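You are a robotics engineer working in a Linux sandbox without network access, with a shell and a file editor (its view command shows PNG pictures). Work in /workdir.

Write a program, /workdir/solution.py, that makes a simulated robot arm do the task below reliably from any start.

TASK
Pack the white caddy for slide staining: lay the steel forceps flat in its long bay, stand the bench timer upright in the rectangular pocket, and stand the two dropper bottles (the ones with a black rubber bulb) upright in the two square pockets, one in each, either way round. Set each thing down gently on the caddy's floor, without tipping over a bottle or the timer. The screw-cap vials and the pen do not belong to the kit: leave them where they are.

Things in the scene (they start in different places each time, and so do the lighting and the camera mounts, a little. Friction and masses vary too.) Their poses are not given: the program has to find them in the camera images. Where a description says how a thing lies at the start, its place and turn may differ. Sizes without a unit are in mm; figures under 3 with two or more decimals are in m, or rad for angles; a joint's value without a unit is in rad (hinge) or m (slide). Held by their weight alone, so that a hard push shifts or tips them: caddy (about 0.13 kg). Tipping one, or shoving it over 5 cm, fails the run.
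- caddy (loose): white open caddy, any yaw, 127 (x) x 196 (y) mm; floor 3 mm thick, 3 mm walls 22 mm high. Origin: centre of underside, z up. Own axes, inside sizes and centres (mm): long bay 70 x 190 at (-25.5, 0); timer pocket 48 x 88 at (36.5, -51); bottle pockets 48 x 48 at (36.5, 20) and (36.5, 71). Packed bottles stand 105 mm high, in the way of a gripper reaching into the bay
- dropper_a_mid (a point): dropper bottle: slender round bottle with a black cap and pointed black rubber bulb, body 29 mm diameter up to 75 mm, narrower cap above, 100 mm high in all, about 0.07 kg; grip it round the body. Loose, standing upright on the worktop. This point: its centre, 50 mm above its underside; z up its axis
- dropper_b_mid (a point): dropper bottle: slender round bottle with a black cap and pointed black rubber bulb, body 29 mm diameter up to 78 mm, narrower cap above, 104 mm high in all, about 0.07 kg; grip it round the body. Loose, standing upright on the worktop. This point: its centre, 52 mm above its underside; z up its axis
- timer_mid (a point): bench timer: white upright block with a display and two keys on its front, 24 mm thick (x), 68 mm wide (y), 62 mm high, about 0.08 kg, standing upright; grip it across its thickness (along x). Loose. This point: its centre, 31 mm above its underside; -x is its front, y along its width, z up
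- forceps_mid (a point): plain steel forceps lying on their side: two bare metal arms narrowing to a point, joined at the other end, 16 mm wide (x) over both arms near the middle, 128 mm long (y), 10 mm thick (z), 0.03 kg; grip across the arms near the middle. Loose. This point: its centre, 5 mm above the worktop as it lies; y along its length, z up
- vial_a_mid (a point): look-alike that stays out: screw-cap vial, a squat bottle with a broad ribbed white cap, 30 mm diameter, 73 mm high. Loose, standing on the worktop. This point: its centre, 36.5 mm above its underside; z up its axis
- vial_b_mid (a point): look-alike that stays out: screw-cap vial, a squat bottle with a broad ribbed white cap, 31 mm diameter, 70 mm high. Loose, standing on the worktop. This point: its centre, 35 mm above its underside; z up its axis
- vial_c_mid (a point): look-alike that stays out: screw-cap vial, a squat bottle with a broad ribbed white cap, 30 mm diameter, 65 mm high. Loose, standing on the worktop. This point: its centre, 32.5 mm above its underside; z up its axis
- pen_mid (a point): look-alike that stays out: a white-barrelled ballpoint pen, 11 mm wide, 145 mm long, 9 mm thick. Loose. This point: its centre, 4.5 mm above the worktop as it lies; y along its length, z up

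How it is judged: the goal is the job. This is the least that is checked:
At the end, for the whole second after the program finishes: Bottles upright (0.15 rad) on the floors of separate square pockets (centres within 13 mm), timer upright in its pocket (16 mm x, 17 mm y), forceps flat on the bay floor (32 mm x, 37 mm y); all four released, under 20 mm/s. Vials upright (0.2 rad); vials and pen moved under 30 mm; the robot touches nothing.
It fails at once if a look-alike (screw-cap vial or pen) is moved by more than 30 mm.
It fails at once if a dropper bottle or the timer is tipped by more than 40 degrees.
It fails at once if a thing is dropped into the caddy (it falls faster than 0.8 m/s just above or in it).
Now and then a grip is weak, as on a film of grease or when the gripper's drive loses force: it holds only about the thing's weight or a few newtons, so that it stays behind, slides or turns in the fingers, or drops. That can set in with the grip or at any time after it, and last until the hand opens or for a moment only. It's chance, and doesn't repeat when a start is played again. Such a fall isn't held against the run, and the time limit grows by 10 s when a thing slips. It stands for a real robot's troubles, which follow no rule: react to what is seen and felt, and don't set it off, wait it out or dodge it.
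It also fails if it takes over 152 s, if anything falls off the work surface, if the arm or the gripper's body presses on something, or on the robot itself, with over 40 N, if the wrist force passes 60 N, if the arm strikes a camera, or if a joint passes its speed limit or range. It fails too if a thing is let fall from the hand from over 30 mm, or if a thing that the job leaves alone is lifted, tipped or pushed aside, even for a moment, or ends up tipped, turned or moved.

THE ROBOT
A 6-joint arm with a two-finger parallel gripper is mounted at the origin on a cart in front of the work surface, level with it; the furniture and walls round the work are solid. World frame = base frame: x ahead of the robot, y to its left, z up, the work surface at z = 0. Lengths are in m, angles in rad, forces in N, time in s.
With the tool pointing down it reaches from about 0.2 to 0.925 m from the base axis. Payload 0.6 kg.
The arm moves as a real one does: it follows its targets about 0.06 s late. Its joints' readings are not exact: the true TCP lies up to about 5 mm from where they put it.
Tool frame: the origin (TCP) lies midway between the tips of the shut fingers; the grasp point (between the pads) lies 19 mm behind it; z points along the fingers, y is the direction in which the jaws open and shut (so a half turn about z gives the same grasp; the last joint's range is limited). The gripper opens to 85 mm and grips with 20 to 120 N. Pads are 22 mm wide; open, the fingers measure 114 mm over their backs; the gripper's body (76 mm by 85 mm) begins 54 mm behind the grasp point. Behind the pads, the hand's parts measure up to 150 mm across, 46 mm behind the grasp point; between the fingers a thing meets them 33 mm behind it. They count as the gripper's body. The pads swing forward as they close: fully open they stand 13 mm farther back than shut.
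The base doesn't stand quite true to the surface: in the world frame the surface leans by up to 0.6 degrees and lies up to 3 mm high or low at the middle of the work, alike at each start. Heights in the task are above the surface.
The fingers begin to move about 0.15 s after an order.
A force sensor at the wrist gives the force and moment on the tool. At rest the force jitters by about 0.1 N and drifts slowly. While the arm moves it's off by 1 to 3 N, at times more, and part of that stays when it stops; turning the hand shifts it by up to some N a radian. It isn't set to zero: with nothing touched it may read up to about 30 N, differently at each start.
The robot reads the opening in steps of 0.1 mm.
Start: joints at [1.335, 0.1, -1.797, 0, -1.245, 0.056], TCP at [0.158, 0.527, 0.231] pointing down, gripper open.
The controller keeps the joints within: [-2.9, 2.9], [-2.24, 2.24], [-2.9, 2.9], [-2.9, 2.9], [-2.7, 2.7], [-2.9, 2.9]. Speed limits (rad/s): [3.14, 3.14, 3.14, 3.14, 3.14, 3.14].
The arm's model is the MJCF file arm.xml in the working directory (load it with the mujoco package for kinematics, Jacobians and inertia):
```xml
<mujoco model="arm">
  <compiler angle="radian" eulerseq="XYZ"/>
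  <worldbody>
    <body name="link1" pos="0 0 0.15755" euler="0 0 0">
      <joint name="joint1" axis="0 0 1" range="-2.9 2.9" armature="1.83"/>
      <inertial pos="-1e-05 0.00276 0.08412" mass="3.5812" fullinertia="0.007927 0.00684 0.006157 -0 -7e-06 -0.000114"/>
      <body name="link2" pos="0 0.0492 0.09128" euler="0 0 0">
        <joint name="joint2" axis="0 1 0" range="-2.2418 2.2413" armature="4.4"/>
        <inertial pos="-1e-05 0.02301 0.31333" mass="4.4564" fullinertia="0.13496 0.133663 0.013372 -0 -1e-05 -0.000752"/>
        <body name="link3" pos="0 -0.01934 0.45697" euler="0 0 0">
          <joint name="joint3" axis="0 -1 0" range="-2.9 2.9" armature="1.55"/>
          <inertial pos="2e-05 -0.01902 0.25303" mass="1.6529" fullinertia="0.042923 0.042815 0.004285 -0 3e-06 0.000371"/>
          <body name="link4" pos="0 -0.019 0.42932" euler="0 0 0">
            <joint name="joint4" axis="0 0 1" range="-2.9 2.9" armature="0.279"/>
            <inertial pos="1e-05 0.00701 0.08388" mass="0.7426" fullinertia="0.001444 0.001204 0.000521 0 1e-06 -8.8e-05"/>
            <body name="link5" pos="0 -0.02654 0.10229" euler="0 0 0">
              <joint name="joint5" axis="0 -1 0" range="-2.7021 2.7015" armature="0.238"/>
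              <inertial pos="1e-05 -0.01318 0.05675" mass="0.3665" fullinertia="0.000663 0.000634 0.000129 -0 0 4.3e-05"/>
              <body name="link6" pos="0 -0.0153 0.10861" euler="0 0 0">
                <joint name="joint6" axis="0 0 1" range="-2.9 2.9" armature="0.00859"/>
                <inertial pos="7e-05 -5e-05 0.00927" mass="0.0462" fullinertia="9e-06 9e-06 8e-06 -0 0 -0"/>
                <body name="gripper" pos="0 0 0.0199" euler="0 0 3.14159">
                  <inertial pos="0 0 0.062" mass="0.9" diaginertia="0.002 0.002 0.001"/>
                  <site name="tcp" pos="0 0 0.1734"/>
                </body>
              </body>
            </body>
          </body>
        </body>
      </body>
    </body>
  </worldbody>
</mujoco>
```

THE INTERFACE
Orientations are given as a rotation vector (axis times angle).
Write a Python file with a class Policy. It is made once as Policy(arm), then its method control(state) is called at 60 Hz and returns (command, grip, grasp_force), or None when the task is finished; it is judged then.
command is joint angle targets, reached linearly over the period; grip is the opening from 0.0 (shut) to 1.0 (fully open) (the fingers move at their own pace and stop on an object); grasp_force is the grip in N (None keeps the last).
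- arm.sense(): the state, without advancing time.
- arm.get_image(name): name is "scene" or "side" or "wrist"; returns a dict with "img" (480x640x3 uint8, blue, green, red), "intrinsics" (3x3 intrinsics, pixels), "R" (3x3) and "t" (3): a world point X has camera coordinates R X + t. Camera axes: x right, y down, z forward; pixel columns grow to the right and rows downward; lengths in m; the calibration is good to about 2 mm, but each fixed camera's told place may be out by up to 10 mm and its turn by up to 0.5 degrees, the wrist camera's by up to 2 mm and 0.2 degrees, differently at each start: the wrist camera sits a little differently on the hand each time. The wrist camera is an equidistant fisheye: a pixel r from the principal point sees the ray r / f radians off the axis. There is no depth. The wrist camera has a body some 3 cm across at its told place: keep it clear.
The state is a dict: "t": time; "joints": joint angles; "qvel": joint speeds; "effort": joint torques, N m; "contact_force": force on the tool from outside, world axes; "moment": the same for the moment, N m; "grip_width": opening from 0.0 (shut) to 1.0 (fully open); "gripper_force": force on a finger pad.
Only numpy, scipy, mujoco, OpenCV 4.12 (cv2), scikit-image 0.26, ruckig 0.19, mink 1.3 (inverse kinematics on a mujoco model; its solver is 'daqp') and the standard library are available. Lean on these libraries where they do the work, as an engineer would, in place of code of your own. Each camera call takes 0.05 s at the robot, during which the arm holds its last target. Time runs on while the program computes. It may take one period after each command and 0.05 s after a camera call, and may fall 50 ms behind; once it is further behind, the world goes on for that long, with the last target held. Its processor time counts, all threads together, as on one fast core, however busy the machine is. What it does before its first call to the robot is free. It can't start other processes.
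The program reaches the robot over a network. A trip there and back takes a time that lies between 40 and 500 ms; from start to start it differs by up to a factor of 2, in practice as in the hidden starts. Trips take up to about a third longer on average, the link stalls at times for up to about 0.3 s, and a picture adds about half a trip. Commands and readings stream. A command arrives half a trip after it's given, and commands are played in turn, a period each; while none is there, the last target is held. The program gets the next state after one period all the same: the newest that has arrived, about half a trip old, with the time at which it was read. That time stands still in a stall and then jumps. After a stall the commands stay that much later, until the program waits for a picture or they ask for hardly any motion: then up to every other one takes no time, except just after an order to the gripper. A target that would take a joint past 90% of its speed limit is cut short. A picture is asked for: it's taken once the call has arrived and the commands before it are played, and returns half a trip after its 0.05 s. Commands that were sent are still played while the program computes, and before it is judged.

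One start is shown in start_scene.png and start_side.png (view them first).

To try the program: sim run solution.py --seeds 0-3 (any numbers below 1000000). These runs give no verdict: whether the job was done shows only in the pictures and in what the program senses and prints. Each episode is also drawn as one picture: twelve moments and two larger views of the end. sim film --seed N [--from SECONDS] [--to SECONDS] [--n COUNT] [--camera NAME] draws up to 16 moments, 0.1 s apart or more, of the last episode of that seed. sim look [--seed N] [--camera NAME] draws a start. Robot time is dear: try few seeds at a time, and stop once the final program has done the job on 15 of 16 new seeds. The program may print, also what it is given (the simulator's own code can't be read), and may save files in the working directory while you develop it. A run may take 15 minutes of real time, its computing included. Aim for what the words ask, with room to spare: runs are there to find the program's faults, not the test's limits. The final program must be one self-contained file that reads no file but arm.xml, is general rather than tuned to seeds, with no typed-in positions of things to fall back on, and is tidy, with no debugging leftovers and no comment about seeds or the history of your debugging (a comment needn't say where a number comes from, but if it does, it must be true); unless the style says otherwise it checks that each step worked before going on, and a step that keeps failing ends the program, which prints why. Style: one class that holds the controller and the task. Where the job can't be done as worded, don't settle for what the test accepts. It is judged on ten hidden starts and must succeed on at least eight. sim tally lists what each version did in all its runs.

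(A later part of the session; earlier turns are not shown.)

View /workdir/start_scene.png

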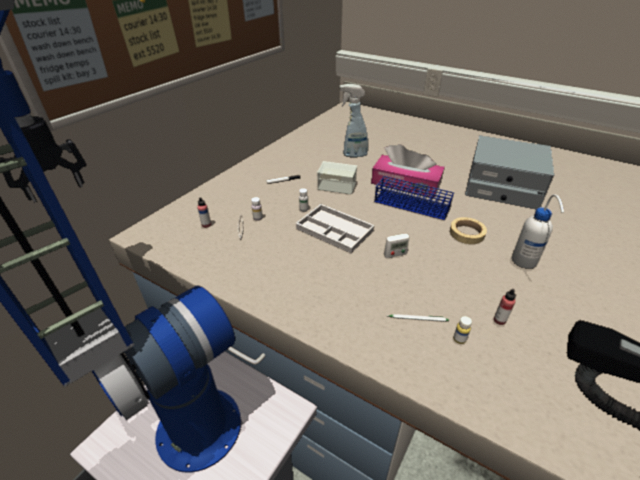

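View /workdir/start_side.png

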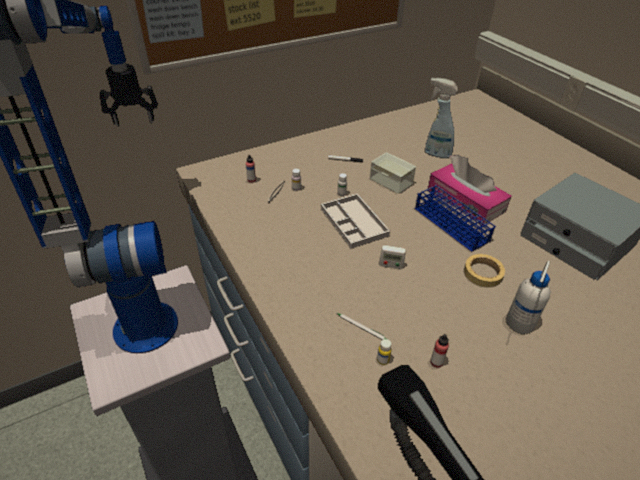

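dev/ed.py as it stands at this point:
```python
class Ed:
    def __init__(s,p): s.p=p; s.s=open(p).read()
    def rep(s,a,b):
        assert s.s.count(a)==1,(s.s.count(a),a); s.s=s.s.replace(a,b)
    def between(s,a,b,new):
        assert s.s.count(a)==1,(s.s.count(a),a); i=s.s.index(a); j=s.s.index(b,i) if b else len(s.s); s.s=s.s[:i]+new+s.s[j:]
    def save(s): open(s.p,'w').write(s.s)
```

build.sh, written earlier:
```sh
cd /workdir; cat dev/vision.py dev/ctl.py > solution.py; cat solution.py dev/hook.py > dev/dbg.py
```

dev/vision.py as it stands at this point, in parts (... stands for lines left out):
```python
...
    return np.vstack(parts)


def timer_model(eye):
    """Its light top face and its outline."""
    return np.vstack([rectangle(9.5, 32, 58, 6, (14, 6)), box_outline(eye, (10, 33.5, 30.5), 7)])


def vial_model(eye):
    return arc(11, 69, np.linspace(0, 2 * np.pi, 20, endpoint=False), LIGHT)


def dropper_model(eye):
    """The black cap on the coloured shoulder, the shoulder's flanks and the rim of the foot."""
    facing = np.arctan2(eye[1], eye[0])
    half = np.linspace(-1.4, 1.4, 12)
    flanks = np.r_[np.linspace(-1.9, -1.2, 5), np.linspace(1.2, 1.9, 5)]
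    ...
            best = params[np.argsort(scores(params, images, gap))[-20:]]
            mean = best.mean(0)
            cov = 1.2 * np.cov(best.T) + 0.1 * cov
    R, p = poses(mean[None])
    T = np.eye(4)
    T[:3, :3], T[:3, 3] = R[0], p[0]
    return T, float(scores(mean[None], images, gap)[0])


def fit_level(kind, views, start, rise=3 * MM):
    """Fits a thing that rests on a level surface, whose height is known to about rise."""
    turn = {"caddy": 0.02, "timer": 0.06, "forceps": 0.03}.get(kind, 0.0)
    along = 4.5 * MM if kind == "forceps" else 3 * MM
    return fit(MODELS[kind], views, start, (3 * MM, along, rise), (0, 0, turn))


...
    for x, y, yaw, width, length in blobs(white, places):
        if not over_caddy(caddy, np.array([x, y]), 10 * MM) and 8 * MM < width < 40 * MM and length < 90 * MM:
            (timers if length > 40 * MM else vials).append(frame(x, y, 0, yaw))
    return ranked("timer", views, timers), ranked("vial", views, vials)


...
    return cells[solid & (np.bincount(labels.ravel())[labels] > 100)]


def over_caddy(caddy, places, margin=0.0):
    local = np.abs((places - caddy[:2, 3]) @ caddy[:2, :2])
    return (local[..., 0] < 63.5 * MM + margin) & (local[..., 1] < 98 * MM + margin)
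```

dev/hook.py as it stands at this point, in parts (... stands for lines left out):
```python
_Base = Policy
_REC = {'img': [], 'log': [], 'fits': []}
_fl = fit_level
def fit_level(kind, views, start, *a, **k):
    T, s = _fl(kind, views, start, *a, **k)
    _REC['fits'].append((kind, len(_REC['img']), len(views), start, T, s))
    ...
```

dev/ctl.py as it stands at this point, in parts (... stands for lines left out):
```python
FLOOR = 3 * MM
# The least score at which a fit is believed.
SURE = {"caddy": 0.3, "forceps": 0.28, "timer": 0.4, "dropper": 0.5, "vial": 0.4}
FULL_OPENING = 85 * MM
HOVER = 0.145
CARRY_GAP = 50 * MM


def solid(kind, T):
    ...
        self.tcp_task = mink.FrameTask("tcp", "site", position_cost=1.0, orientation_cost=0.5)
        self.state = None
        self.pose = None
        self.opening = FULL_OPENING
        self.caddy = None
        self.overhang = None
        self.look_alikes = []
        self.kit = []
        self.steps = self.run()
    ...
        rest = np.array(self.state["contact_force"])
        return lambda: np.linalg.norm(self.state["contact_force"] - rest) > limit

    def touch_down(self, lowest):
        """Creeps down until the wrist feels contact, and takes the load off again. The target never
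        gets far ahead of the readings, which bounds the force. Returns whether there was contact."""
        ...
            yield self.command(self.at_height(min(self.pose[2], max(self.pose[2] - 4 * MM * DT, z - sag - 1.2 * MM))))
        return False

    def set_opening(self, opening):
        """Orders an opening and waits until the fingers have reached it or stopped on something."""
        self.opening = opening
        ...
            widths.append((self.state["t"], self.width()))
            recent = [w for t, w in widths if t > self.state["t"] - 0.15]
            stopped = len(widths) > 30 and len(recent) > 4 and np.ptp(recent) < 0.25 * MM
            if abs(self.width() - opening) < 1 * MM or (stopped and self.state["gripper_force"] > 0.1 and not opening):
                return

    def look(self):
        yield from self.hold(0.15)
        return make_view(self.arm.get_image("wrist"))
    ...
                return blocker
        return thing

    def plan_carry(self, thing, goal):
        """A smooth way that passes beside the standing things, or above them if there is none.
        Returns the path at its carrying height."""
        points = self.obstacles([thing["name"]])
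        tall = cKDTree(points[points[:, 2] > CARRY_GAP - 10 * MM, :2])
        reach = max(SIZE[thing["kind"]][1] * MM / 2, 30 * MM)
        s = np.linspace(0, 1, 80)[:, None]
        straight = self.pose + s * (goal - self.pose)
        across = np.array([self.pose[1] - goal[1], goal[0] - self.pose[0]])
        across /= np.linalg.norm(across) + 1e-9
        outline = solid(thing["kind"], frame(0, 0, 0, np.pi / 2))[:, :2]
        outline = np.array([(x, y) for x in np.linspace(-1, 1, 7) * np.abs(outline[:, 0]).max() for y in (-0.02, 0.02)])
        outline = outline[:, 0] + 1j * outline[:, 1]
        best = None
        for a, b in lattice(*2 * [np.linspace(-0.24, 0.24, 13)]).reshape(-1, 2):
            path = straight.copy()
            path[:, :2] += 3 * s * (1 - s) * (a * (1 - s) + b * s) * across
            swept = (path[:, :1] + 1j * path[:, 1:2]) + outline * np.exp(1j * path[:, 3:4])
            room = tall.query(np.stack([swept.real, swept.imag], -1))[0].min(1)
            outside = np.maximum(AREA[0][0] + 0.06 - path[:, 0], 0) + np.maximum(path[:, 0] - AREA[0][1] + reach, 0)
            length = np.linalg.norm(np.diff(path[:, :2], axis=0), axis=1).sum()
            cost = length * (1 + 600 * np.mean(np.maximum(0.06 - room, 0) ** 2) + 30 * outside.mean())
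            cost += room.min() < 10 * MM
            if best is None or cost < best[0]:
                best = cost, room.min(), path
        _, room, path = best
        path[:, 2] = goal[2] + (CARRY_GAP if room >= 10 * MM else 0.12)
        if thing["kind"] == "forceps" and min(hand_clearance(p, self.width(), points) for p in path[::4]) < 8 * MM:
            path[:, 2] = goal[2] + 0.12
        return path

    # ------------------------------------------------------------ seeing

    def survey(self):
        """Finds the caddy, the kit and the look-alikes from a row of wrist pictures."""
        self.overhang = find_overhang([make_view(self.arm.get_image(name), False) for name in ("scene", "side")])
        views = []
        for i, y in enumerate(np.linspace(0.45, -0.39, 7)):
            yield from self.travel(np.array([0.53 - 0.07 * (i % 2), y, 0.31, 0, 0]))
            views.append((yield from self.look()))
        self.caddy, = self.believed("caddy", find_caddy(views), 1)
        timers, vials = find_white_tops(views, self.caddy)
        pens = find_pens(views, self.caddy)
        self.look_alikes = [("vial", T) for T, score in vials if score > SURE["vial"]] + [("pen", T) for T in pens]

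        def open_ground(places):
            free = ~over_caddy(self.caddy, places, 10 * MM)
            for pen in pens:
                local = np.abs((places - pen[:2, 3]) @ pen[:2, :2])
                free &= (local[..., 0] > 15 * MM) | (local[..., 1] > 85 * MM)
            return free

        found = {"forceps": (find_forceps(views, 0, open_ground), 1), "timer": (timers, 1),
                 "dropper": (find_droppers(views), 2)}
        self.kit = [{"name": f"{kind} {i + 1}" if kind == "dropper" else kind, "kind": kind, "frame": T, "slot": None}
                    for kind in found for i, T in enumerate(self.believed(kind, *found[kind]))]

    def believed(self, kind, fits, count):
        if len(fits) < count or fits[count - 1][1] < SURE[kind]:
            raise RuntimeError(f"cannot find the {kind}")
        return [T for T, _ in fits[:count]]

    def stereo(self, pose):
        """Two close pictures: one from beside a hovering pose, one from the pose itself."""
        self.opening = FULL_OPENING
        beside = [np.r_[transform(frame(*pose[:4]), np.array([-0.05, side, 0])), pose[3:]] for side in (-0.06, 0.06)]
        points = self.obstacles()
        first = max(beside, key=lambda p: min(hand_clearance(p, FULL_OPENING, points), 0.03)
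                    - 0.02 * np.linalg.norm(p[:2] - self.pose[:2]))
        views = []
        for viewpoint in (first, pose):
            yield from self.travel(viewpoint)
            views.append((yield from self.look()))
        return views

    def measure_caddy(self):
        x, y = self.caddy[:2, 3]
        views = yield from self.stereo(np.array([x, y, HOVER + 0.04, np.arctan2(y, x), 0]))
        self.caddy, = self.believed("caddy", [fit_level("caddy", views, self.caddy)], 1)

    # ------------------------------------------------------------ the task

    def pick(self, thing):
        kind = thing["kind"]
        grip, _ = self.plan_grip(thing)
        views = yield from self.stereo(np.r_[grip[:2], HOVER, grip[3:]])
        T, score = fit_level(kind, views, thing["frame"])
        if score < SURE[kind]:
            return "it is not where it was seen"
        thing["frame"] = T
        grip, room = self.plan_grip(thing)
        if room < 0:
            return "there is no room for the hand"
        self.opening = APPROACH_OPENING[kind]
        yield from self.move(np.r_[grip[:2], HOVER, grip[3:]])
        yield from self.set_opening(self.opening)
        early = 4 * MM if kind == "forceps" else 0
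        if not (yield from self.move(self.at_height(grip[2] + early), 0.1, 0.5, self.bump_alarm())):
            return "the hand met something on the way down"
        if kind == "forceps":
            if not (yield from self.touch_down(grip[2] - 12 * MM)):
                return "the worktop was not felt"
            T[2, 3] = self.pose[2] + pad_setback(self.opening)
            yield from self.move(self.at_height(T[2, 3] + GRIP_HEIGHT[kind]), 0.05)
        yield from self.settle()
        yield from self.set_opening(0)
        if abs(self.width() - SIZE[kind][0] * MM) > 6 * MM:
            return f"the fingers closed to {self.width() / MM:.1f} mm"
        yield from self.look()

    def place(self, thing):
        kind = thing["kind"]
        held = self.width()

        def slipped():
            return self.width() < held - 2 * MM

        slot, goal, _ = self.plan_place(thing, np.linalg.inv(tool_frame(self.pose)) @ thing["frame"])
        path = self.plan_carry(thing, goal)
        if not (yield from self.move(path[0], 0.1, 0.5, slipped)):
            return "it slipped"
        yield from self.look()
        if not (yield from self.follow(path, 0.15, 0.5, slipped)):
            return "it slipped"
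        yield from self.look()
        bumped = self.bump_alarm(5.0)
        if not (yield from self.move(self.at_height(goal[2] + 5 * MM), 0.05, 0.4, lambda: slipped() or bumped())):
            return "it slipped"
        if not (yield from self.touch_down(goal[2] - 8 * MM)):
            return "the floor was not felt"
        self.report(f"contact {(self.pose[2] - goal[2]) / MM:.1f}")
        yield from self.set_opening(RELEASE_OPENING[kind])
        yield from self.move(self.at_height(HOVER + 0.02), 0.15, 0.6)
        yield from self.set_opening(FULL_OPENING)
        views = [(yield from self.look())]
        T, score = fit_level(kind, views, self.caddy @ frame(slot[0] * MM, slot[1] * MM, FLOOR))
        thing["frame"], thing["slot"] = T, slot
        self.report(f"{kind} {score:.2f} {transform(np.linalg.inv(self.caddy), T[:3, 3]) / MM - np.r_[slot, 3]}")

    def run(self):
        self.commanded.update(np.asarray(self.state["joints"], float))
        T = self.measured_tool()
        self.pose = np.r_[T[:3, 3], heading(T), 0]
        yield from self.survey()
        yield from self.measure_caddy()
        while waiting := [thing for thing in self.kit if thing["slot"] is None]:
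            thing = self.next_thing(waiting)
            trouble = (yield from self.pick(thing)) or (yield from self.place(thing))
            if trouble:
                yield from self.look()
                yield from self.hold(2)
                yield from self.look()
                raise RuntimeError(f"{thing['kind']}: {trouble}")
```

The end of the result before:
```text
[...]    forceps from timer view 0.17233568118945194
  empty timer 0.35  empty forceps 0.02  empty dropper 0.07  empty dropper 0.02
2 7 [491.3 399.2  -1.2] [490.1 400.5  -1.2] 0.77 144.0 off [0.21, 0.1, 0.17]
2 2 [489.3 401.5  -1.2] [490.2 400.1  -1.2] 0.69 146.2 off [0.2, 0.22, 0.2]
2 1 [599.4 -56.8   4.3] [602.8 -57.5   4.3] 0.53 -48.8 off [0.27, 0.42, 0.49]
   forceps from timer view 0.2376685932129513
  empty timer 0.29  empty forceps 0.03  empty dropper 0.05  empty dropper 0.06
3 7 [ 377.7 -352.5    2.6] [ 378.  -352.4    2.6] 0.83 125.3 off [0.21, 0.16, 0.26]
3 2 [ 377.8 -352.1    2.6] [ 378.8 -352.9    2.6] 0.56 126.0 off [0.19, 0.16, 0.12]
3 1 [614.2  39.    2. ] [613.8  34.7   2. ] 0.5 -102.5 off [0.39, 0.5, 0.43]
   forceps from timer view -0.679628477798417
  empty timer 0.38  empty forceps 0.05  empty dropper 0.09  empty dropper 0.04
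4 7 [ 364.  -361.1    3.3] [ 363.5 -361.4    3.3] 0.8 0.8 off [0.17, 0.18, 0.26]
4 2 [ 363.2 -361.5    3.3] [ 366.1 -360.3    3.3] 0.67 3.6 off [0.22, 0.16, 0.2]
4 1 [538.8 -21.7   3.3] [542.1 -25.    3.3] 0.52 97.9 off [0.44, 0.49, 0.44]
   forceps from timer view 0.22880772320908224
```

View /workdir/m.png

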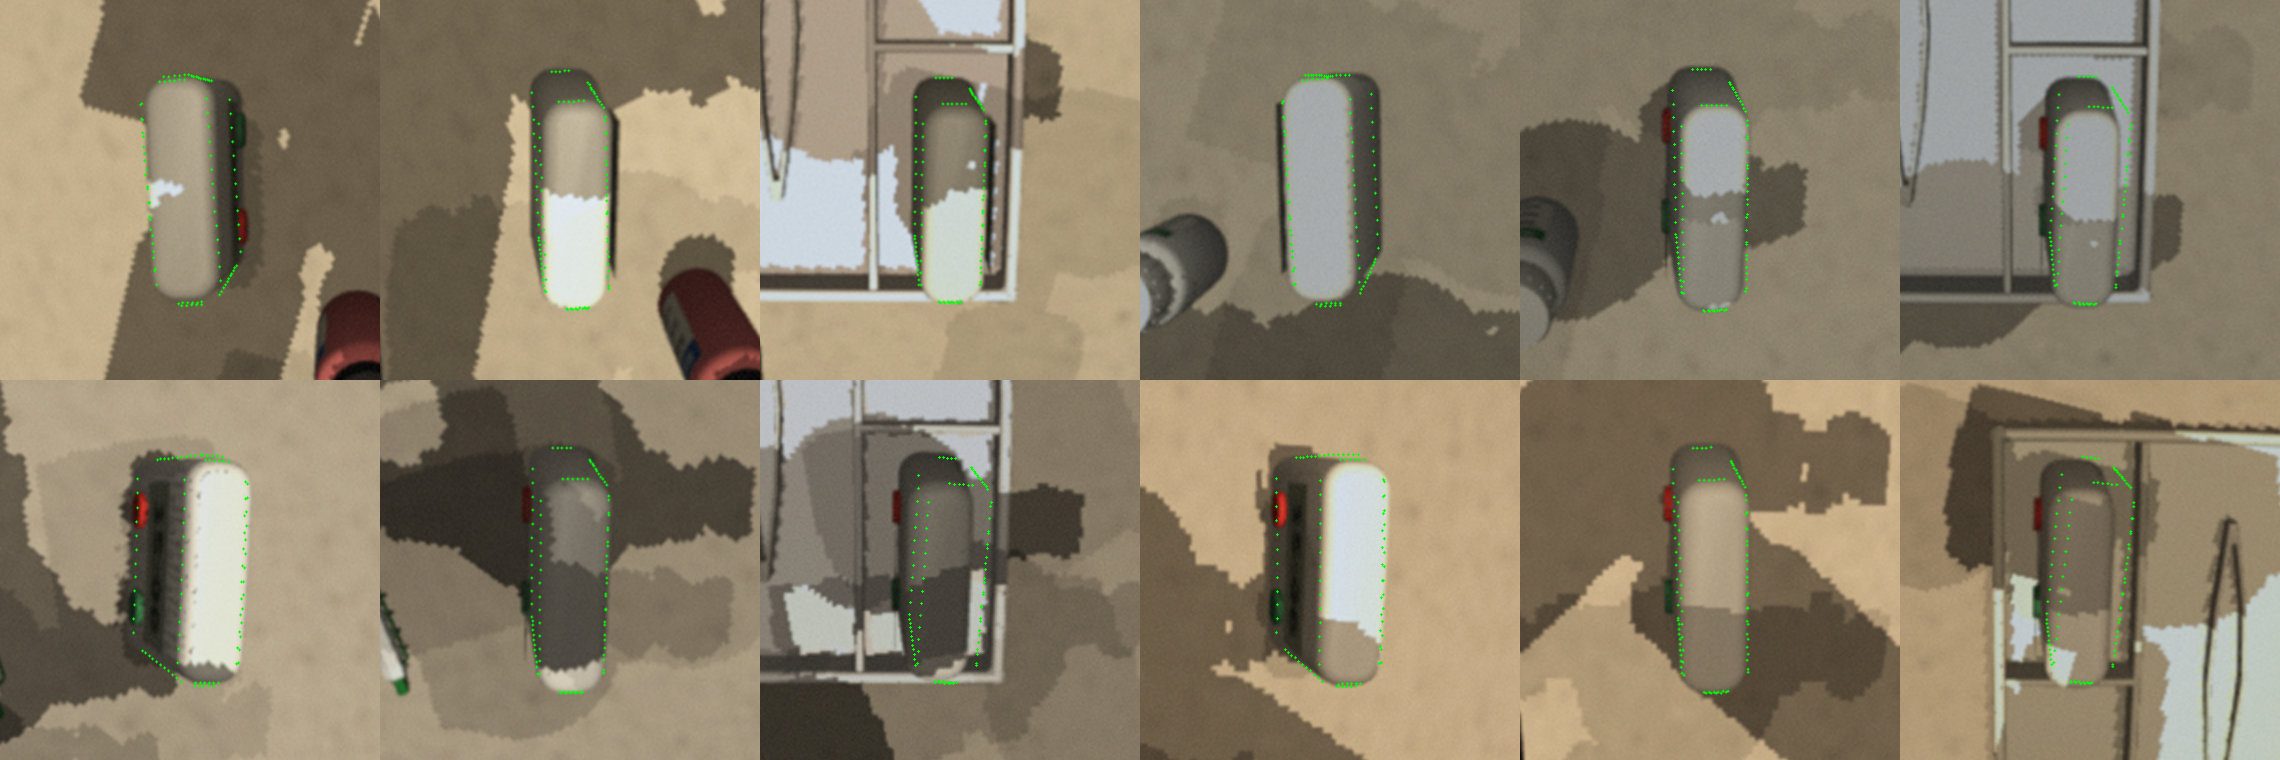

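```bash
cd /workdir/dev; python - <<'E'
from ed import Ed
e=Ed('vision.py')
e.between('def timer_model','def vial_model','''def timer_model(eye):
    """Its light top face and its outline."""
    return np.vstack([rectangle(9.5, 32, 58, 6, (14, 6)), box_outline(eye, (10, 33.5, 30.5), 7)])


def packed_timer_model(eye):
    """On the white floor, the top face stands out only against the timer's own sides."""
    P = timer_model(eye)
    return P[(P[:, 9] > 0) | (P[:, 3:5] @ eye[:2] > 0.03)]


''')
e.between('MODELS =','def fit(','''def packed_forceps_model(eye):
    """On the white floor, only the arms' dark flanks stand out."""
    y = np.linspace(-55, 55, 20)
    facing = np.sign(eye[0])
    return np.vstack([probes(np.c_[side * forceps_arm(y) + 0.7 * facing, y, z + 0 * y], (facing, 0, 0), LIGHT, gain)
                      for side in (-1, 1) for z, gain in ((10, 1.5), (0, -1.5))])


MODELS = {"caddy": caddy_model, "timer": timer_model, "vial": vial_model, "dropper": dropper_model,
          "forceps": forceps_model}
PACKED_MODELS = {"timer": packed_timer_model, "dropper": dropper_model, "forceps": packed_forceps_model}


''')
e.between('    R, p = poses(mean[None])','def fit_level','''    finalists = np.vstack([mean, best])
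    marks = scores(finalists, images, gap)
    R, p = poses(finalists[[marks.argmax()]])
    T = np.eye(4)
    T[:3, :3], T[:3, 3] = R[0], p[0]
    return T, float(marks.max())


''')
e.rep('start, rise=3 * MM):','start, rise=3 * MM, models=MODELS):')
e.rep('return fit(MODELS[kind]','return fit(models[kind]')
e.rep('''    return ranked("timer", views, timers), ranked("vial", views, vials)''','''    return ranked("timer", views, timers), ranked("vial", views, vials)''')
e.rep('def over_caddy','''def fit_worktop(sightings):
    """Height and slopes of the worktop from (frame, height error) of things that stand on it."""
    rows = [np.r_[1, T[:2, 3], T[2, 3]] / error for T, error in sightings]
    rows = np.vstack(rows + [(0, 1 / 0.01, 0, 0), (0, 0, 1 / 0.01, 0)])
    return np.linalg.lstsq(rows[:, :3], rows[:, 3], rcond=None)[0]


def over_caddy''')
e.save()

e=Ed('ctl.py')
e.between('SURE = {','FULL_OPENING','''SURE = {"caddy": 0.3, "forceps": 0.3, "timer": 0.42, "dropper": 0.5, "vial": 0.5}
SURE_PACKED = {"forceps": 0.3, "timer": 0.55, "dropper": 0.5}
''')
e.rep('CARRY_GAP = 50 * MM\n','''# Height at which things are carried: enough to clear the caddy's walls should they slide or swing down.
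CARRY_GAP = {"forceps": 90 * MM, "timer": 54 * MM, "dropper": 50 * MM}
WALL = 22 * MM
TRIES = 4
''')
e.rep('''        self.overhang = None
''','''        self.worktop = None
        self.overhang = None
''')
e.between('    def touch_down','    def set_opening','''    def touch_down(self, lowest, speed=4 * MM, limit=2.0, alarm=None):
        """Creeps down until the wrist feels a contact, and takes the load off again. The target never
        gets far ahead of the readings, which bounds the force. Returns whether there was a contact."""
        forces = []
        for _ in range(6):
            yield self.command()
            forces.append(self.state["contact_force"][2])
        rest = np.mean(forces)
        lead = 1 * MM + 0.2 * speed
        for _ in range(round(20 / DT)):
            z = self.measured_tool()[2, 3]
            forces.append(self.state["contact_force"][2])
            if np.mean(forces[-4:]) - rest > limit:
                yield from self.move(self.at_height(max(z, self.pose[2])), 0.02)
                return True
            if self.pose[2] <= lowest or (alarm and alarm()):
                break
            yield self.command(self.at_height(min(self.pose[2], max(self.pose[2] - speed * DT, z - lead))))
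        return False

''')
e.rep('''            if abs(self.width() - opening) < 1 * MM or (stopped and self.state["gripper_force"] > 0.1 and not opening):
''','''            if abs(self.width() - opening) < 1 * MM or (stopped and self.width() < widths[0][1] - 2 * MM):
''')
e.rep('''    def look(self):''','''    def grip_is_weak(self):
        return self.state["gripper_force"] < 0.6 * GRIP_FORCE

    def hand_is_empty(self):
        return self.width() < 3 * MM

    def look(self):''')
e.between('    def plan_carry',None,'''    def plan_carry(self, thing, goal):
        """A smooth way to a goal pose that passes beside the standing things, or above them if there
        is none. Returns the path at its carrying height."""
        kind = thing["kind"]
        points = self.obstacles([thing["name"]])
        tall, lamp = cKDTree(points[points[:, 2] > 40 * MM, :2]), cKDTree(self.overhang[:, :2])
        # Outlines seen from above, as complex numbers in the hand's frame.
        load = (np.linspace(-0.5, 0.5, 7)[:, None] * SIZE[kind][1] + np.array([-25j, 25j])).ravel() * MM
        hand = np.array([70j, -70j, 90 + 19j, -45]) * MM

        def room(tree, path, outline):
            swept = path[:, :1] + 1j * path[:, 1:2] + outline * np.exp(1j * path[:, 3:4])
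            return np.minimum(tree.query(np.stack([swept.real, swept.imag], -1), distance_upper_bound=0.06)[0].min(1), 0.06)

        s = np.linspace(0, 1, 60)[:, None]
        across = np.array([self.pose[1] - goal[1], goal[0] - self.pose[0]])
        across /= np.linalg.norm(across) + 1e-9
        options = []
        for a, b in lattice(*2 * [np.linspace(-0.25, 0.25, 11)]).reshape(-1, 2):
            for turning in (s, s ** 3):
                path = self.pose + s * (goal - self.pose)
                path[:, :2] += 3 * s * (1 - s) * (a * (1 - s) + b * s) * across
                path[:, 3:] = self.pose[3:] + turning * (goal - self.pose)[3:]
                beside, under = room(tall, path, load), room(lamp, path, hand)
                outside = np.abs(path[:, 0] - np.clip(path[:, 0], AREA[0][0] + 0.06, AREA[0][1] - 0.06))
                length = np.linalg.norm(np.diff(path[:, :2], axis=0), axis=1).sum()
                cost = length * (1 + 600 * np.mean((0.06 - beside) ** 2) + 30 * outside.mean())
                cost += (beside.min() < 8 * MM) + 300 * max(20 * MM - under.min(), 0)
                options.append((cost, beside.min(), path))
        _, beside, path = min(options, key=lambda option: option[0])
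        path[:, 2] = goal[2] + CARRY_GAP[kind]
        if beside < 8 * MM or min(hand_clearance(p, RELEASE_OPENING[kind], points) for p in path[::3]) < 5 * MM:
            path[:, 2] = goal[2] + 0.125
        return path

    def resting_pose(self, pose, in_hand):
        """A pose lowered until the thing in the hand rests on the worktop."""
        foot = (tool_frame(pose) @ in_hand)[:3, 3]
        return np.r_[pose[:2], pose[2] - foot[2] + self.worktop @ np.r_[1, foot[:2]], pose[3:]]

    def free_stops(self, thing, path, in_hand):
        """Indices of the poses on a path under which the thing could be put down and gripped again."""
        points = self.obstacles([thing["name"]])
        tree = cKDTree(points)
        stops = [0]
        for i in range(2, len(path), 2):
            pose = self.resting_pose(path[i], in_hand)
            T = tool_frame(pose) @ in_hand
            if (not over_caddy(self.caddy, T[:2, 3]) and tree.query(solid(thing["kind"], T)[::3])[0].min() > 15 * MM
                    and hand_clearance(pose, APPROACH_OPENING[thing["kind"]], points) > 8 * MM):
                stops.append(i)
        return stops

    # ------------------------------------------------------------ seeing

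    def scan(self, spots, height):
        views = []
        for x, y in spots:
            self.opening = FULL_OPENING
            yield from self.travel(np.array([x, y, height, 0, 0]))
            views.append((yield from self.look()))
        return views

    def scan_worktop(self):
        return (yield from self.scan([(0.53 - 0.07 * (i % 2), 0.45 - 0.14 * i) for i in range(7)], 0.31))

    def away_from_pens(self, places):
        free = np.ones(places.shape[:-1], bool)
        for pen in (T for kind, T in self.look_alikes if kind == "pen"):
            local = np.abs((places - pen[:2, 3]) @ pen[:2, :2])
            free &= (local[..., 0] > 15 * MM) | (local[..., 1] > 85 * MM)
        return free

    def believed(self, kind, fits, count):
        if len(fits) < count or fits[count - 1][1] < SURE[kind]:
            raise RuntimeError(f"cannot find the {kind}")
        return [T for T, _ in fits[:count]]

    def survey(self):
        """Finds the lamp, the caddy, the look-alikes, the kit and the worktop's plane."""
        self.overhang = find_overhang([make_view(self.arm.get_image(name), False) for name in ("scene", "side")])
        views = yield from self.scan_worktop()
        self.caddy, = self.believed("caddy", find_caddy(views), 1)
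        timers, vials = find_white_tops(views, self.caddy)
        vials = [T for T, score in vials if score > SURE["vial"]]
        self.look_alikes = [("vial", T) for T in vials] + [("pen", T) for T in find_pens(views, self.caddy)]
        forceps, = self.believed("forceps", find_forceps(
            views, 0, lambda places: self.away_from_pens(places) & ~over_caddy(self.caddy, places, 10 * MM)), 1)
        timer, = self.believed("timer", timers, 1)
        droppers = self.believed("dropper", find_droppers(views), 2)
        self.worktop = fit_worktop([(self.caddy, 1 * MM), (forceps, 3 * MM), (timer, 4 * MM)]
                                   + [(T, 2 * MM) for T in droppers] + [(T, 4 * MM) for T in vials])
        self.kit = [{"name": name, "kind": name.split()[0], "frame": T, "slot": None, "tries": 0}
                    for name, T in zip(("forceps", "timer", "dropper 1", "dropper 2"), (forceps, timer, *droppers))]

    def stereo(self, pose):
        """Two close pictures: one from beside a hovering pose, one from the pose itself."""
        self.opening = FULL_OPENING
        beside = [np.r_[transform(frame(*pose[:4]), np.array([-0.05, side, 0])), pose[3:]] for side in (-0.09, 0.06)]
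        points = self.obstacles()
        first = max(beside, key=lambda p: min(hand_clearance(p, FULL_OPENING, points), 0.03)
                    - 0.02 * np.linalg.norm(p[:2] - self.pose[:2]))
        views = []
        for viewpoint in (first, pose):
            yield from self.travel(viewpoint)
            views.append((yield from self.look()))
        return views

    def measure_caddy(self):
        x, y = self.caddy[:2, 3]
        views = yield from self.stereo(np.array([x, y, HOVER + 0.04, np.arctan2(y, x), 0]))
        self.caddy, = self.believed("caddy", [fit_level("caddy", views, self.caddy)], 1)

    def on_support(self, T):
        """A frame moved to the height of the worktop, or of the caddy's floor if it is over that."""
        T = T.copy()
        T[2, 3] = self.caddy[2, 3] + FLOOR if over_caddy(self.caddy, T[:2, 3]) else self.worktop @ np.r_[1, T[:2, 3]]
        return T

    def measure(self, thing, views):
        """Updates a thing's frame from close views; returns whether it is there."""
        kind = thing["kind"]
        models = PACKED_MODELS if over_caddy(self.caddy, thing["frame"][:2, 3]) else MODELS
        if kind == "timer":
            T, score = fit_level(kind, views, self.on_support(thing["frame"]), 0, models)
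        else:
            T, score = fit_level(kind, views, thing["frame"], models=models)
        if score >= SURE[kind]:
            thing["frame"] = T
        return score >= SURE[kind]

    def slot_under(self, thing):
        """The free slot in which a thing rests, if any."""
        kind, T = thing["kind"], np.linalg.inv(self.caddy) @ thing["frame"]
        taken = [t["slot"] for t in self.kit if t is not thing]
        for slot in SLOTS[kind][:1 if kind == "forceps" else None]:
            if slot not in taken and (np.abs(T[:2, 3] / MM - slot) < SLACK[kind]).all() and T[2, 3] < FLOOR + 8 * MM:
                return slot

    def check_packed(self, thing):
        """Looks at a thing that was just let go in the caddy, from both sides, and at the caddy."""
        self.opening = FULL_OPENING
        views = []
        over = frame(*self.pose[:2], HOVER + 0.02, self.pose[3])
        for side in (0.06, -0.1):
            yield from self.travel(np.r_[transform(over, np.array([-0.02, side, 0])), self.pose[3:]])
            views.append((yield from self.look()))
        caddy, score = fit_level("caddy", views, self.caddy, 0)
        if score >= SURE["caddy"]:
            self.caddy = caddy
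        T, score = fit_level(thing["kind"], views, self.on_support(thing["frame"]), 0, PACKED_MODELS)
        if score >= SURE_PACKED[thing["kind"]]:
            thing["frame"] = T
            thing["slot"] = self.slot_under(thing)
        return thing["slot"] is not None

    def sightings(self, thing, views):
        """Believable fits of a lost thing, best first, other than the rest of the kit."""
        kind = thing["kind"]
        if kind == "forceps":
            fits = find_forceps(views, 0, lambda p: self.away_from_pens(p) & ~over_caddy(self.caddy, p))
        else:
            fits = find_droppers(views) if kind == "dropper" else find_white_tops(views, self.caddy)[0]
        others = [t["frame"][:2, 3] for t in self.kit if t is not thing and t["kind"] == kind]
        fits = [(T, score) for T, score in fits
                if score >= SURE[kind] and all(np.linalg.norm(T[:2, 3] - other) > 20 * MM for other in others)]
        if not fits and over_caddy(self.caddy, thing["frame"][:2, 3], 40 * MM):
            T, score = fit(PACKED_MODELS[kind], views, self.on_support(thing["frame"]), (8 * MM, 8 * MM, 0), (0, 0, 0.15))
            fits = [(T, score)] * (score >= SURE_PACKED[kind])
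        return [T for T, _ in fits]

    def search(self, thing):
        """Looks for a lost thing, first round where it was last, then all over the worktop."""
        x, y = np.clip(thing["frame"][:2, 3], (0.42, -0.28), (0.65, 0.42))
        spots = [(x - 0.06, y + 0.11), (x + 0.02, y + 0.04), (x - 0.06, y - 0.04), (x + 0.02, y - 0.11)]
        for scan in (self.scan(spots, 0.25), self.scan_worktop()):
            found = self.sightings(thing, (yield from scan))
            if found:
                thing["frame"] = found[0]
                thing["slot"] = self.slot_under(thing)
                return
        raise RuntimeError(f"the {thing['name']} cannot be found in a position to be gripped")

    # ------------------------------------------------------------ the task

    def let_go(self, thing):
        """Opens the fingers just enough to free a thing, and draws the hand up."""
        yield from self.set_opening(max(self.opening, RELEASE_OPENING[thing["kind"]]))
        yield from self.move(self.at_height(max(self.pose[2], HOVER)), 0.15, 0.6)

    def reach(self, thing):
        """Brings the open fingers round a thing. Returns what went wrong, if anything."""
        kind = thing["kind"]
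        grip, _ = self.plan_grip(thing)
        views = yield from self.stereo(np.r_[grip[:2], HOVER, grip[3:]])
        if not self.measure(thing, views):
            return "it is not where it was last"
        grip, room = self.plan_grip(thing)
        if room < -1 * MM:
            return "there is no room for the hand"
        self.opening = APPROACH_OPENING[kind]
        yield from self.move(np.r_[grip[:2], HOVER, grip[3:]])
        yield from self.set_opening(self.opening)
        early = 3 * MM if kind == "forceps" else 0
        if not (yield from self.move(self.at_height(grip[2] + early), 0.1, 0.4, self.bump_alarm())):
            return "the hand met something on the way down"
        yield from self.settle()
        if kind == "forceps":
            if not (yield from self.touch_down(grip[2] - 12 * MM)):
                return "the surface under it was not felt"
            thing["frame"][2, 3] = self.pose[2] + pad_setback(self.opening)
            yield from self.move(self.at_height(thing["frame"][2, 3] + GRIP_HEIGHT[kind]), 0.05)
            yield from self.settle()

    def set_down(self, thing, z, held):
        """Lowers the hand until the thing, gripped at the width held, rests on something; it should
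        at the hand's height z. The way is slow where a thing that slid could land, unless the grip is
        too weak to press on it. Returns how early it landed."""
        def moved():
            return abs(self.width() - held) > 2 * MM

        def yielding():
            return thing["kind"] == "forceps" or (self.grip_is_weak() and not moved())

        bumped = self.bump_alarm(6.0)
        if not moved() and self.pose[2] > z + 30 * MM:
            yield from self.move(self.at_height(z + 30 * MM), 0.08, 0.5, lambda: moved() or bumped())
        if yielding() and self.pose[2] > z + 4 * MM:
            yield from self.move(self.at_height(z + 4 * MM), 0.04, 0.5,
                                 lambda: not yielding() or bumped() or self.hand_is_empty())
        yield from self.settle()
        if not (bumped() or (yield from self.touch_down(z + 4 * MM, 9 * MM, 2.5, self.hand_is_empty))):
            yield from self.touch_down(z - 6 * MM, 4 * MM, 1.0, self.hand_is_empty)
        return self.pose[2] - z

    def carry(self, thing):
        """Grips the thing between the fingers and sets it down in its slot. If the grip gives way, it
        is set down at the nearest free place instead. Returns what went wrong, if anything."""
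        kind = thing["kind"]
        in_hand = np.linalg.inv(tool_frame(self.pose)) @ thing["frame"]
        _, goal, room = self.plan_place(thing, in_hand)
        if room < -2 * MM:
            return "there is no room for the hand in the caddy"
        start = self.pose.copy()
        path = self.plan_carry(thing, goal)
        stops = self.free_stops(thing, path, in_hand)
        last = len(path) - 1

        yield from self.set_opening(0)
        held = self.width()
        if abs(held - SIZE[kind][0] * MM) > 7 * MM:
            return f"the fingers closed to {held / MM:.1f} mm"
        if self.grip_is_weak():
            return "the grip is weak"

        def slipping():
            return self.grip_is_weak() or self.width() < held - 2 * MM

        def go_to_nearest(indices):
            here = np.linalg.norm(path[:, :2] - self.pose[:2], axis=1).argmin()
            index = min(indices, key=lambda i: abs(i - here))
            if abs(index - here) > 1 or (index != here and index in (0, last)):
                yield from self.move(self.at_height(path[0, 2]), 0.1, 0.5, self.hand_is_empty)
                way = path[here:index + 1] if index > here else path[index:here + 1][::-1]
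                yield from self.follow([self.pose, *way[1:]], 0.12, 0.5, self.hand_is_empty)
            return index

        def resting_height(index):
            return {0: start, last: goal}.get(index, self.resting_pose(self.pose, in_hand))[2]

        through = yield from self.move(path[0], 0.1, 0.5, slipping)
        if through:
            yield from self.settle()
            through = not slipping() and (yield from self.follow(path, 0.15, 0.5, slipping))
        stop = last
        if not through and not self.hand_is_empty():
            self.report(f"the grip on the {thing['name']} gives way")
            stop = yield from go_to_nearest([*stops, last])
        if not self.hand_is_empty():
            early = yield from self.set_down(thing, resting_height(stop), held)
            if stop == last and early > WALL - 4 * MM and not self.hand_is_empty():
                self.report(f"the {thing['name']} may have landed on a wall")
                stop = yield from go_to_nearest(stops)
                yield from self.set_down(thing, resting_height(stop), held)
        thing["frame"] = self.on_support(tool_frame(self.pose) @ in_hand)
        if self.hand_is_empty():
            return "it fell from the hand"
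        if stop != last:
            return "it had to be put down"

    def pack(self, thing):
        """One try at packing a thing."""
        trouble = (yield from self.reach(thing)) or (yield from self.carry(thing))
        yield from self.let_go(thing)
        if not trouble and not (yield from self.check_packed(thing)):
            trouble = "it is not seen in its place"
        if trouble:
            thing["tries"] += 1
            if thing["tries"] == TRIES:
                raise RuntimeError(f"the {thing['name']} failed {TRIES} times; the last time {trouble}")
            self.report(f"{thing['name']}: {trouble}")
            if trouble not in UNDISTURBED:
                yield from self.search(thing)

    def run(self):
        self.commanded.update(np.asarray(self.state["joints"], float))
        T = self.measured_tool()
        self.pose = np.r_[T[:3, 3], heading(T), 0]
        yield from self.survey()
        yield from self.measure_caddy()
        while waiting := [thing for thing in self.kit if thing["slot"] is None]:
            thing = self.next_thing(waiting)
            yield from self.pack(thing)
            if thing["slot"]:
                self.report(f"the {thing['name']} is packed" if thing["kind"] != "forceps" else "the forceps are packed")
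''')
e.rep('TRIES = 4\n','TRIES = 4\nUNDISTURBED = ("the grip is weak", "it had to be put down")\n')
e.save()
e=Ed('hook.py')
e.between('    def pick(',None,'''    def reach(self, thing):
        self.report(f"reach {thing['kind']} room {self.plan_grip(thing)[1]/MM:.0f}")
        return (yield from super().reach(thing))
    def set_down(self, thing, z, held):
        r = yield from super().set_down(thing, z, held)
        self.report(f"landed {r/MM:.1f} held {held/MM:.1f} width {self.width()/MM:.1f} force {self.state['gripper_force']:.1f}")
        return r
    def plan_carry(self, thing, goal):
        p = super().plan_carry(thing, goal)
        if p[0, 2] - goal[2] > .1: print('      high carry')
        return p
''')
e.save()
E
cd ..; sh dev/build.sh; for s in 7 9 10; do sim run dev/dbg.py --seeds $s; done
```

```text
seed 7: ran (86.24 s, 2.1 s of it while the program computed)
  peaks (forces smoothed over 0.04 s; joint_speed as a share of its limit): {'wrist_N': 10.36, 'joint_speed': 0.45}
  printed:
       9.0 s  survey caddy[668.9  65.9  -0.4] vial[663.1 252.5  -2.9] vial[547.  373.6  -0.8] vial[ 545.  -334.4   -4.7] pen[ 336.9 -282.9    0. ] forceps[400.  149.   -3.1] timer[ 378.2 -352.3    3.4] dropper[ 632.5 -135.5   -1.2] dropper[451.1 282.9  -0.5]
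       scores [('cadd', 0.53), ('cadd', 0.77), ('time', 0.83), ('vial', 0.77), ('vial', 0.89), ('vial', 0.89), ('vial', 0.28), ('forc', 0.59), ('forc', 0.07), ('forc', 0.17), ('drop', 0.9), ('drop', 0.94), ('drop', 0.23), ('drop', 0.08)]
          fit caddy 0.86 at [670.3  66.5  -2. ] moved [ 1.4  0.7 -1.5] 0.5
      13.6 s  reach forceps room 59
          fit forceps 0.72 at [403.1 149.1  -1.8] moved [3.  0.1 1.3] 0.9
      28.3 s  landed 1.3 held 13.6 width 13.6 force 37.2
          fit caddy 0.85 at [670.3  67.2  -2. ] moved [0.  0.7 0. ] 0.0
          fit forceps 0.98 at [674.3  91.6   1. ] moved [-0.2 -0.1  0. ] -0.0
      31.8 s  the forceps are packed
      31.8 s  reach timer room 39
          fit timer 0.51 at [ 378.3 -354.3   -0.7] moved [ 0.2 -2.   0. ] -0.3
      48.4 s  landed -2.3 held 20.5 width 20.5 force 38.9
          fit caddy 0.73 at [670.3  66.9  -2. ] moved [-0.1 -0.3  0. ] -0.2
          fit timer 0.77 at [615.1  40.    1. ] moved [1.  0.5 0. ] 0.7
      51.9 s  the timer is packed
      51.9 s  reach dropper room 116
          fit dropper 0.88 at [ 632.5 -134.3   -1.7] moved [-0.   1.2 -0.5] 0.0
      64.3 s  landed -1.3 held 27.9 width 27.9 force 34.8
          fit caddy 0.77 at [670.6  67.3  -2. ] moved [0.4 0.4 0. ] 0.1
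          fit dropper 0.91 at [735.2  19.1   1. ] moved [1. 0. 0.] 0.0
      67.6 s  the dropper 1 is packed
      67.6 s  reach dropper room 97
          fit dropper 0.90 at [451.8 282.3  -1.4] moved [ 0.7 -0.6 -0.9] 0.0
      81.6 s  landed 1.4 held 27.9 width 27.9 force 34.7
          fit caddy 0.71 at [670.4  67.2  -2. ] moved [-0.2 -0.1  0. ] -0.1
          fit dropper 0.92 at [684.2  28.5   1. ] moved [-0.2  0.5  0. ] 0.0
      84.8 s  the dropper 2 is packed
    saved 5
seed 7 drawn, picture: /workdir/pics/film_13_7.png
1 run
seed 9: ran (89.75 s, 1.87 s of it while the program computed)
  peaks (forces smoothed over 0.04 s; joint_speed as a share of its limit): {'wrist_N': 8.1, 'joint_speed': 0.47}
  printed:
       9.2 s  survey caddy[623.    9.3   1. ] vial[ 544.3 -320.8    4.8] vial[ 620.5 -194.2    1.8] vial[566.5 355.1  -8.5] pen[ 422.7 -222.1    0. ] forceps[506.2 239.5   1.8] timer[351.9 282.8  -3.3] dropper[ 494.5 -463.8    5.6] dropper[569.7 281.9  -4.3]
       scores [('cadd', 0.66), ('cadd', 0.43), ('time', 0.66), ('vial', 0.89), ('vial', 0.85), ('vial', 0.88), ('forc', 0.5), ('forc', 0.08), ('forc', 0.11), ('drop', 0.88), ('drop', 0.8), ('drop', 0.24), ('drop', 0.1)]
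          fit caddy 0.72 at [623.3  10.3  -0.7] moved [ 0.3  1.  -1.7] -0.5
      13.3 s  reach forceps room 11
          fit forceps 0.80 at [505.3 240.3  -2.9] moved [-1.   0.8 -4.7] -0.7
      28.6 s  landed 1.0 held 12.5 width 12.5 force 36.7
          fit caddy 0.71 at [623.5  10.1  -0.7] moved [ 0.2 -0.1  0. ] 0.1
          fit forceps 0.96 at [627.  -16.9   2.3] moved [-0.4 -1.9  0. ] -0.2
      32.2 s  the forceps are packed
      32.2 s  reach timer room 116
          fit timer 0.60 at [353.5 283.2  -2.7] moved [1.6 0.5 0. ] 1.5
      48.1 s  landed -1.5 held 20.3 width 20.3 force 38.3
          fit caddy 0.69 at [623.3  11.   -0.7] moved [-0.2  0.8  0. ] -0.1
          fit timer 0.71 at [667.2  53.4   2.3] moved [-0.8 -0.8  0. ] 1.9
      51.5 s  the timer is packed
      51.5 s  reach dropper room 69
          fit dropper 0.89 at [ 494.8 -462.7    4.7] moved [ 0.3  1.1 -0.9] 0.0
      67.0 s  landed 1.3 held 27.9 width 27.9 force 35.0
          fit caddy 0.65 at [630.9  11.4  -0.7] moved [7.5 0.4 0. ] 0.1
          fit dropper 0.90 at [548.5  35.3   2.3] moved [ 1.  -0.5  0. ] 0.0
      70.3 s  the dropper 1 is packed
      70.3 s  reach dropper room 40
          fit dropper 0.88 at [571.  283.2  -4.1] moved [1.3 1.2 0.2] 0.0
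      84.8 s  landed -2.1 held 27.9 width 27.9 force 34.7
          fit caddy 0.64 at [623.2  10.6  -0.7] moved [-7.7 -0.8  0. ] -0.0
          fit dropper 0.81 at [605.6  44.1   2.3] moved [ 0.4 -0.1  0. ] 0.0
      88.1 s  the dropper 2 is packed
    saved 6
seed 9 drawn, picture: /workdir/pics/film_14_9.png
1 run
seed 10: ran (94.59 s, 2.0 s of it while the program computed)
  peaks (forces smoothed over 0.04 s; joint_speed as a share of its limit): {'wrist_N': 9.95, 'joint_speed': 0.35}
  printed:
       9.4 s  survey caddy[531.  -65.8  -0.6] vial[439.2 398.2  -3.3] vial[ 571.2 -360.2    3.8] vial[537.1 310.   -9.6] pen[415.9 251.    0. ] forceps[ 393.7 -240.7    2.4] timer[ 503.3 -389.6    1.1] dropper[ 536.4 -265.7   -0.8] dropper[659.8 184.6  -3.4]
       scores [('cadd', 0.55), ('cadd', 0.73), ('time', 0.78), ('vial', 0.8), ('vial', 0.76), ('vial', 0.8), ('forc', 0.65), ('forc', 0.11), ('forc', 0.11), ('drop', 0.87), ('drop', 0.84), ('drop', 0.18), ('drop', 0.21)]
          fit caddy 0.80 at [532.  -65.8  -1.8] moved [ 1.   0.  -1.1] 0.0
      13.5 s  reach forceps room 61
          fit forceps 0.80 at [ 396.6 -242.    -0.5] moved [ 2.9 -1.2 -2.9] -0.1
      27.7 s  landed 2.6 held 13.6 width 13.6 force 37.4
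          fit caddy 0.79 at [532.8 -64.8  -1.8] moved [0.8 1.  0. ] -0.1
          fit forceps 0.91 at [547.4 -44.2   1.2] moved [0.1 1.2 0. ] -0.1
      31.5 s  the forceps are packed
      31.5 s  reach timer room 21
          fit timer 0.65 at [ 504.7 -387.9    1.8] moved [1.4 1.7 0. ] 1.7
      45.5 s  landed 1.2 held 20.5 width 20.5 force 38.5
          fit caddy 0.77 at [532.7 -65.4  -1.8] moved [-0.1 -0.5  0. ] -0.1
          fit timer 0.68 at [470.5 -62.3   1.2] moved [0.4 1.2 0. ] -1.7
      48.9 s  the timer is packed
      48.9 s  reach dropper room 52
          fit dropper 0.86 at [ 537.7 -264.7   -1.5] moved [ 1.3  1.  -0.8] 0.0
      61.6 s  landed -0.8 held 27.9 width 27.9 force 35.2
          fit caddy 0.74 at [533.3 -65.1  -1.8] moved [0.7 0.2 0. ] 0.1
          fit dropper 0.90 at [ 568.4 -136.9    1.2] moved [0.9 0.3 0. ] 0.0
      64.8 s  the dropper 1 is packed
      64.8 s  reach dropper room 116
          fit dropper 0.85 at [659.7 184.3  -2.9] moved [-0.1 -0.3  0.5] 0.0
      72.2 s  the grip on the dropper 2 gives way
      76.0 s  landed 7.1 held 27.9 width 27.8 force 37.0
      77.3 s  dropper 2: it had to be put down
      77.3 s  reach dropper room 116
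          fit dropper 0.86 at [639.1 141.   -1.9] moved [-0.2  1.7  1.1] 0.0
      89.8 s  landed 1.9 held 27.9 width 27.9 force 35.0
          fit caddy 0.67 at [533.  -65.1  -1.8] moved [-0.3 -0.   0. ] -0.0
          fit dropper 0.91 at [ 527.8 -105.4    1.2] moved [0.3 0.9 0. ] 0.0
      93.0 s  the dropper 2 is packed
    saved 7
seed 10 drawn, picture: /workdir/pics/film_15_10.png
1 run
```

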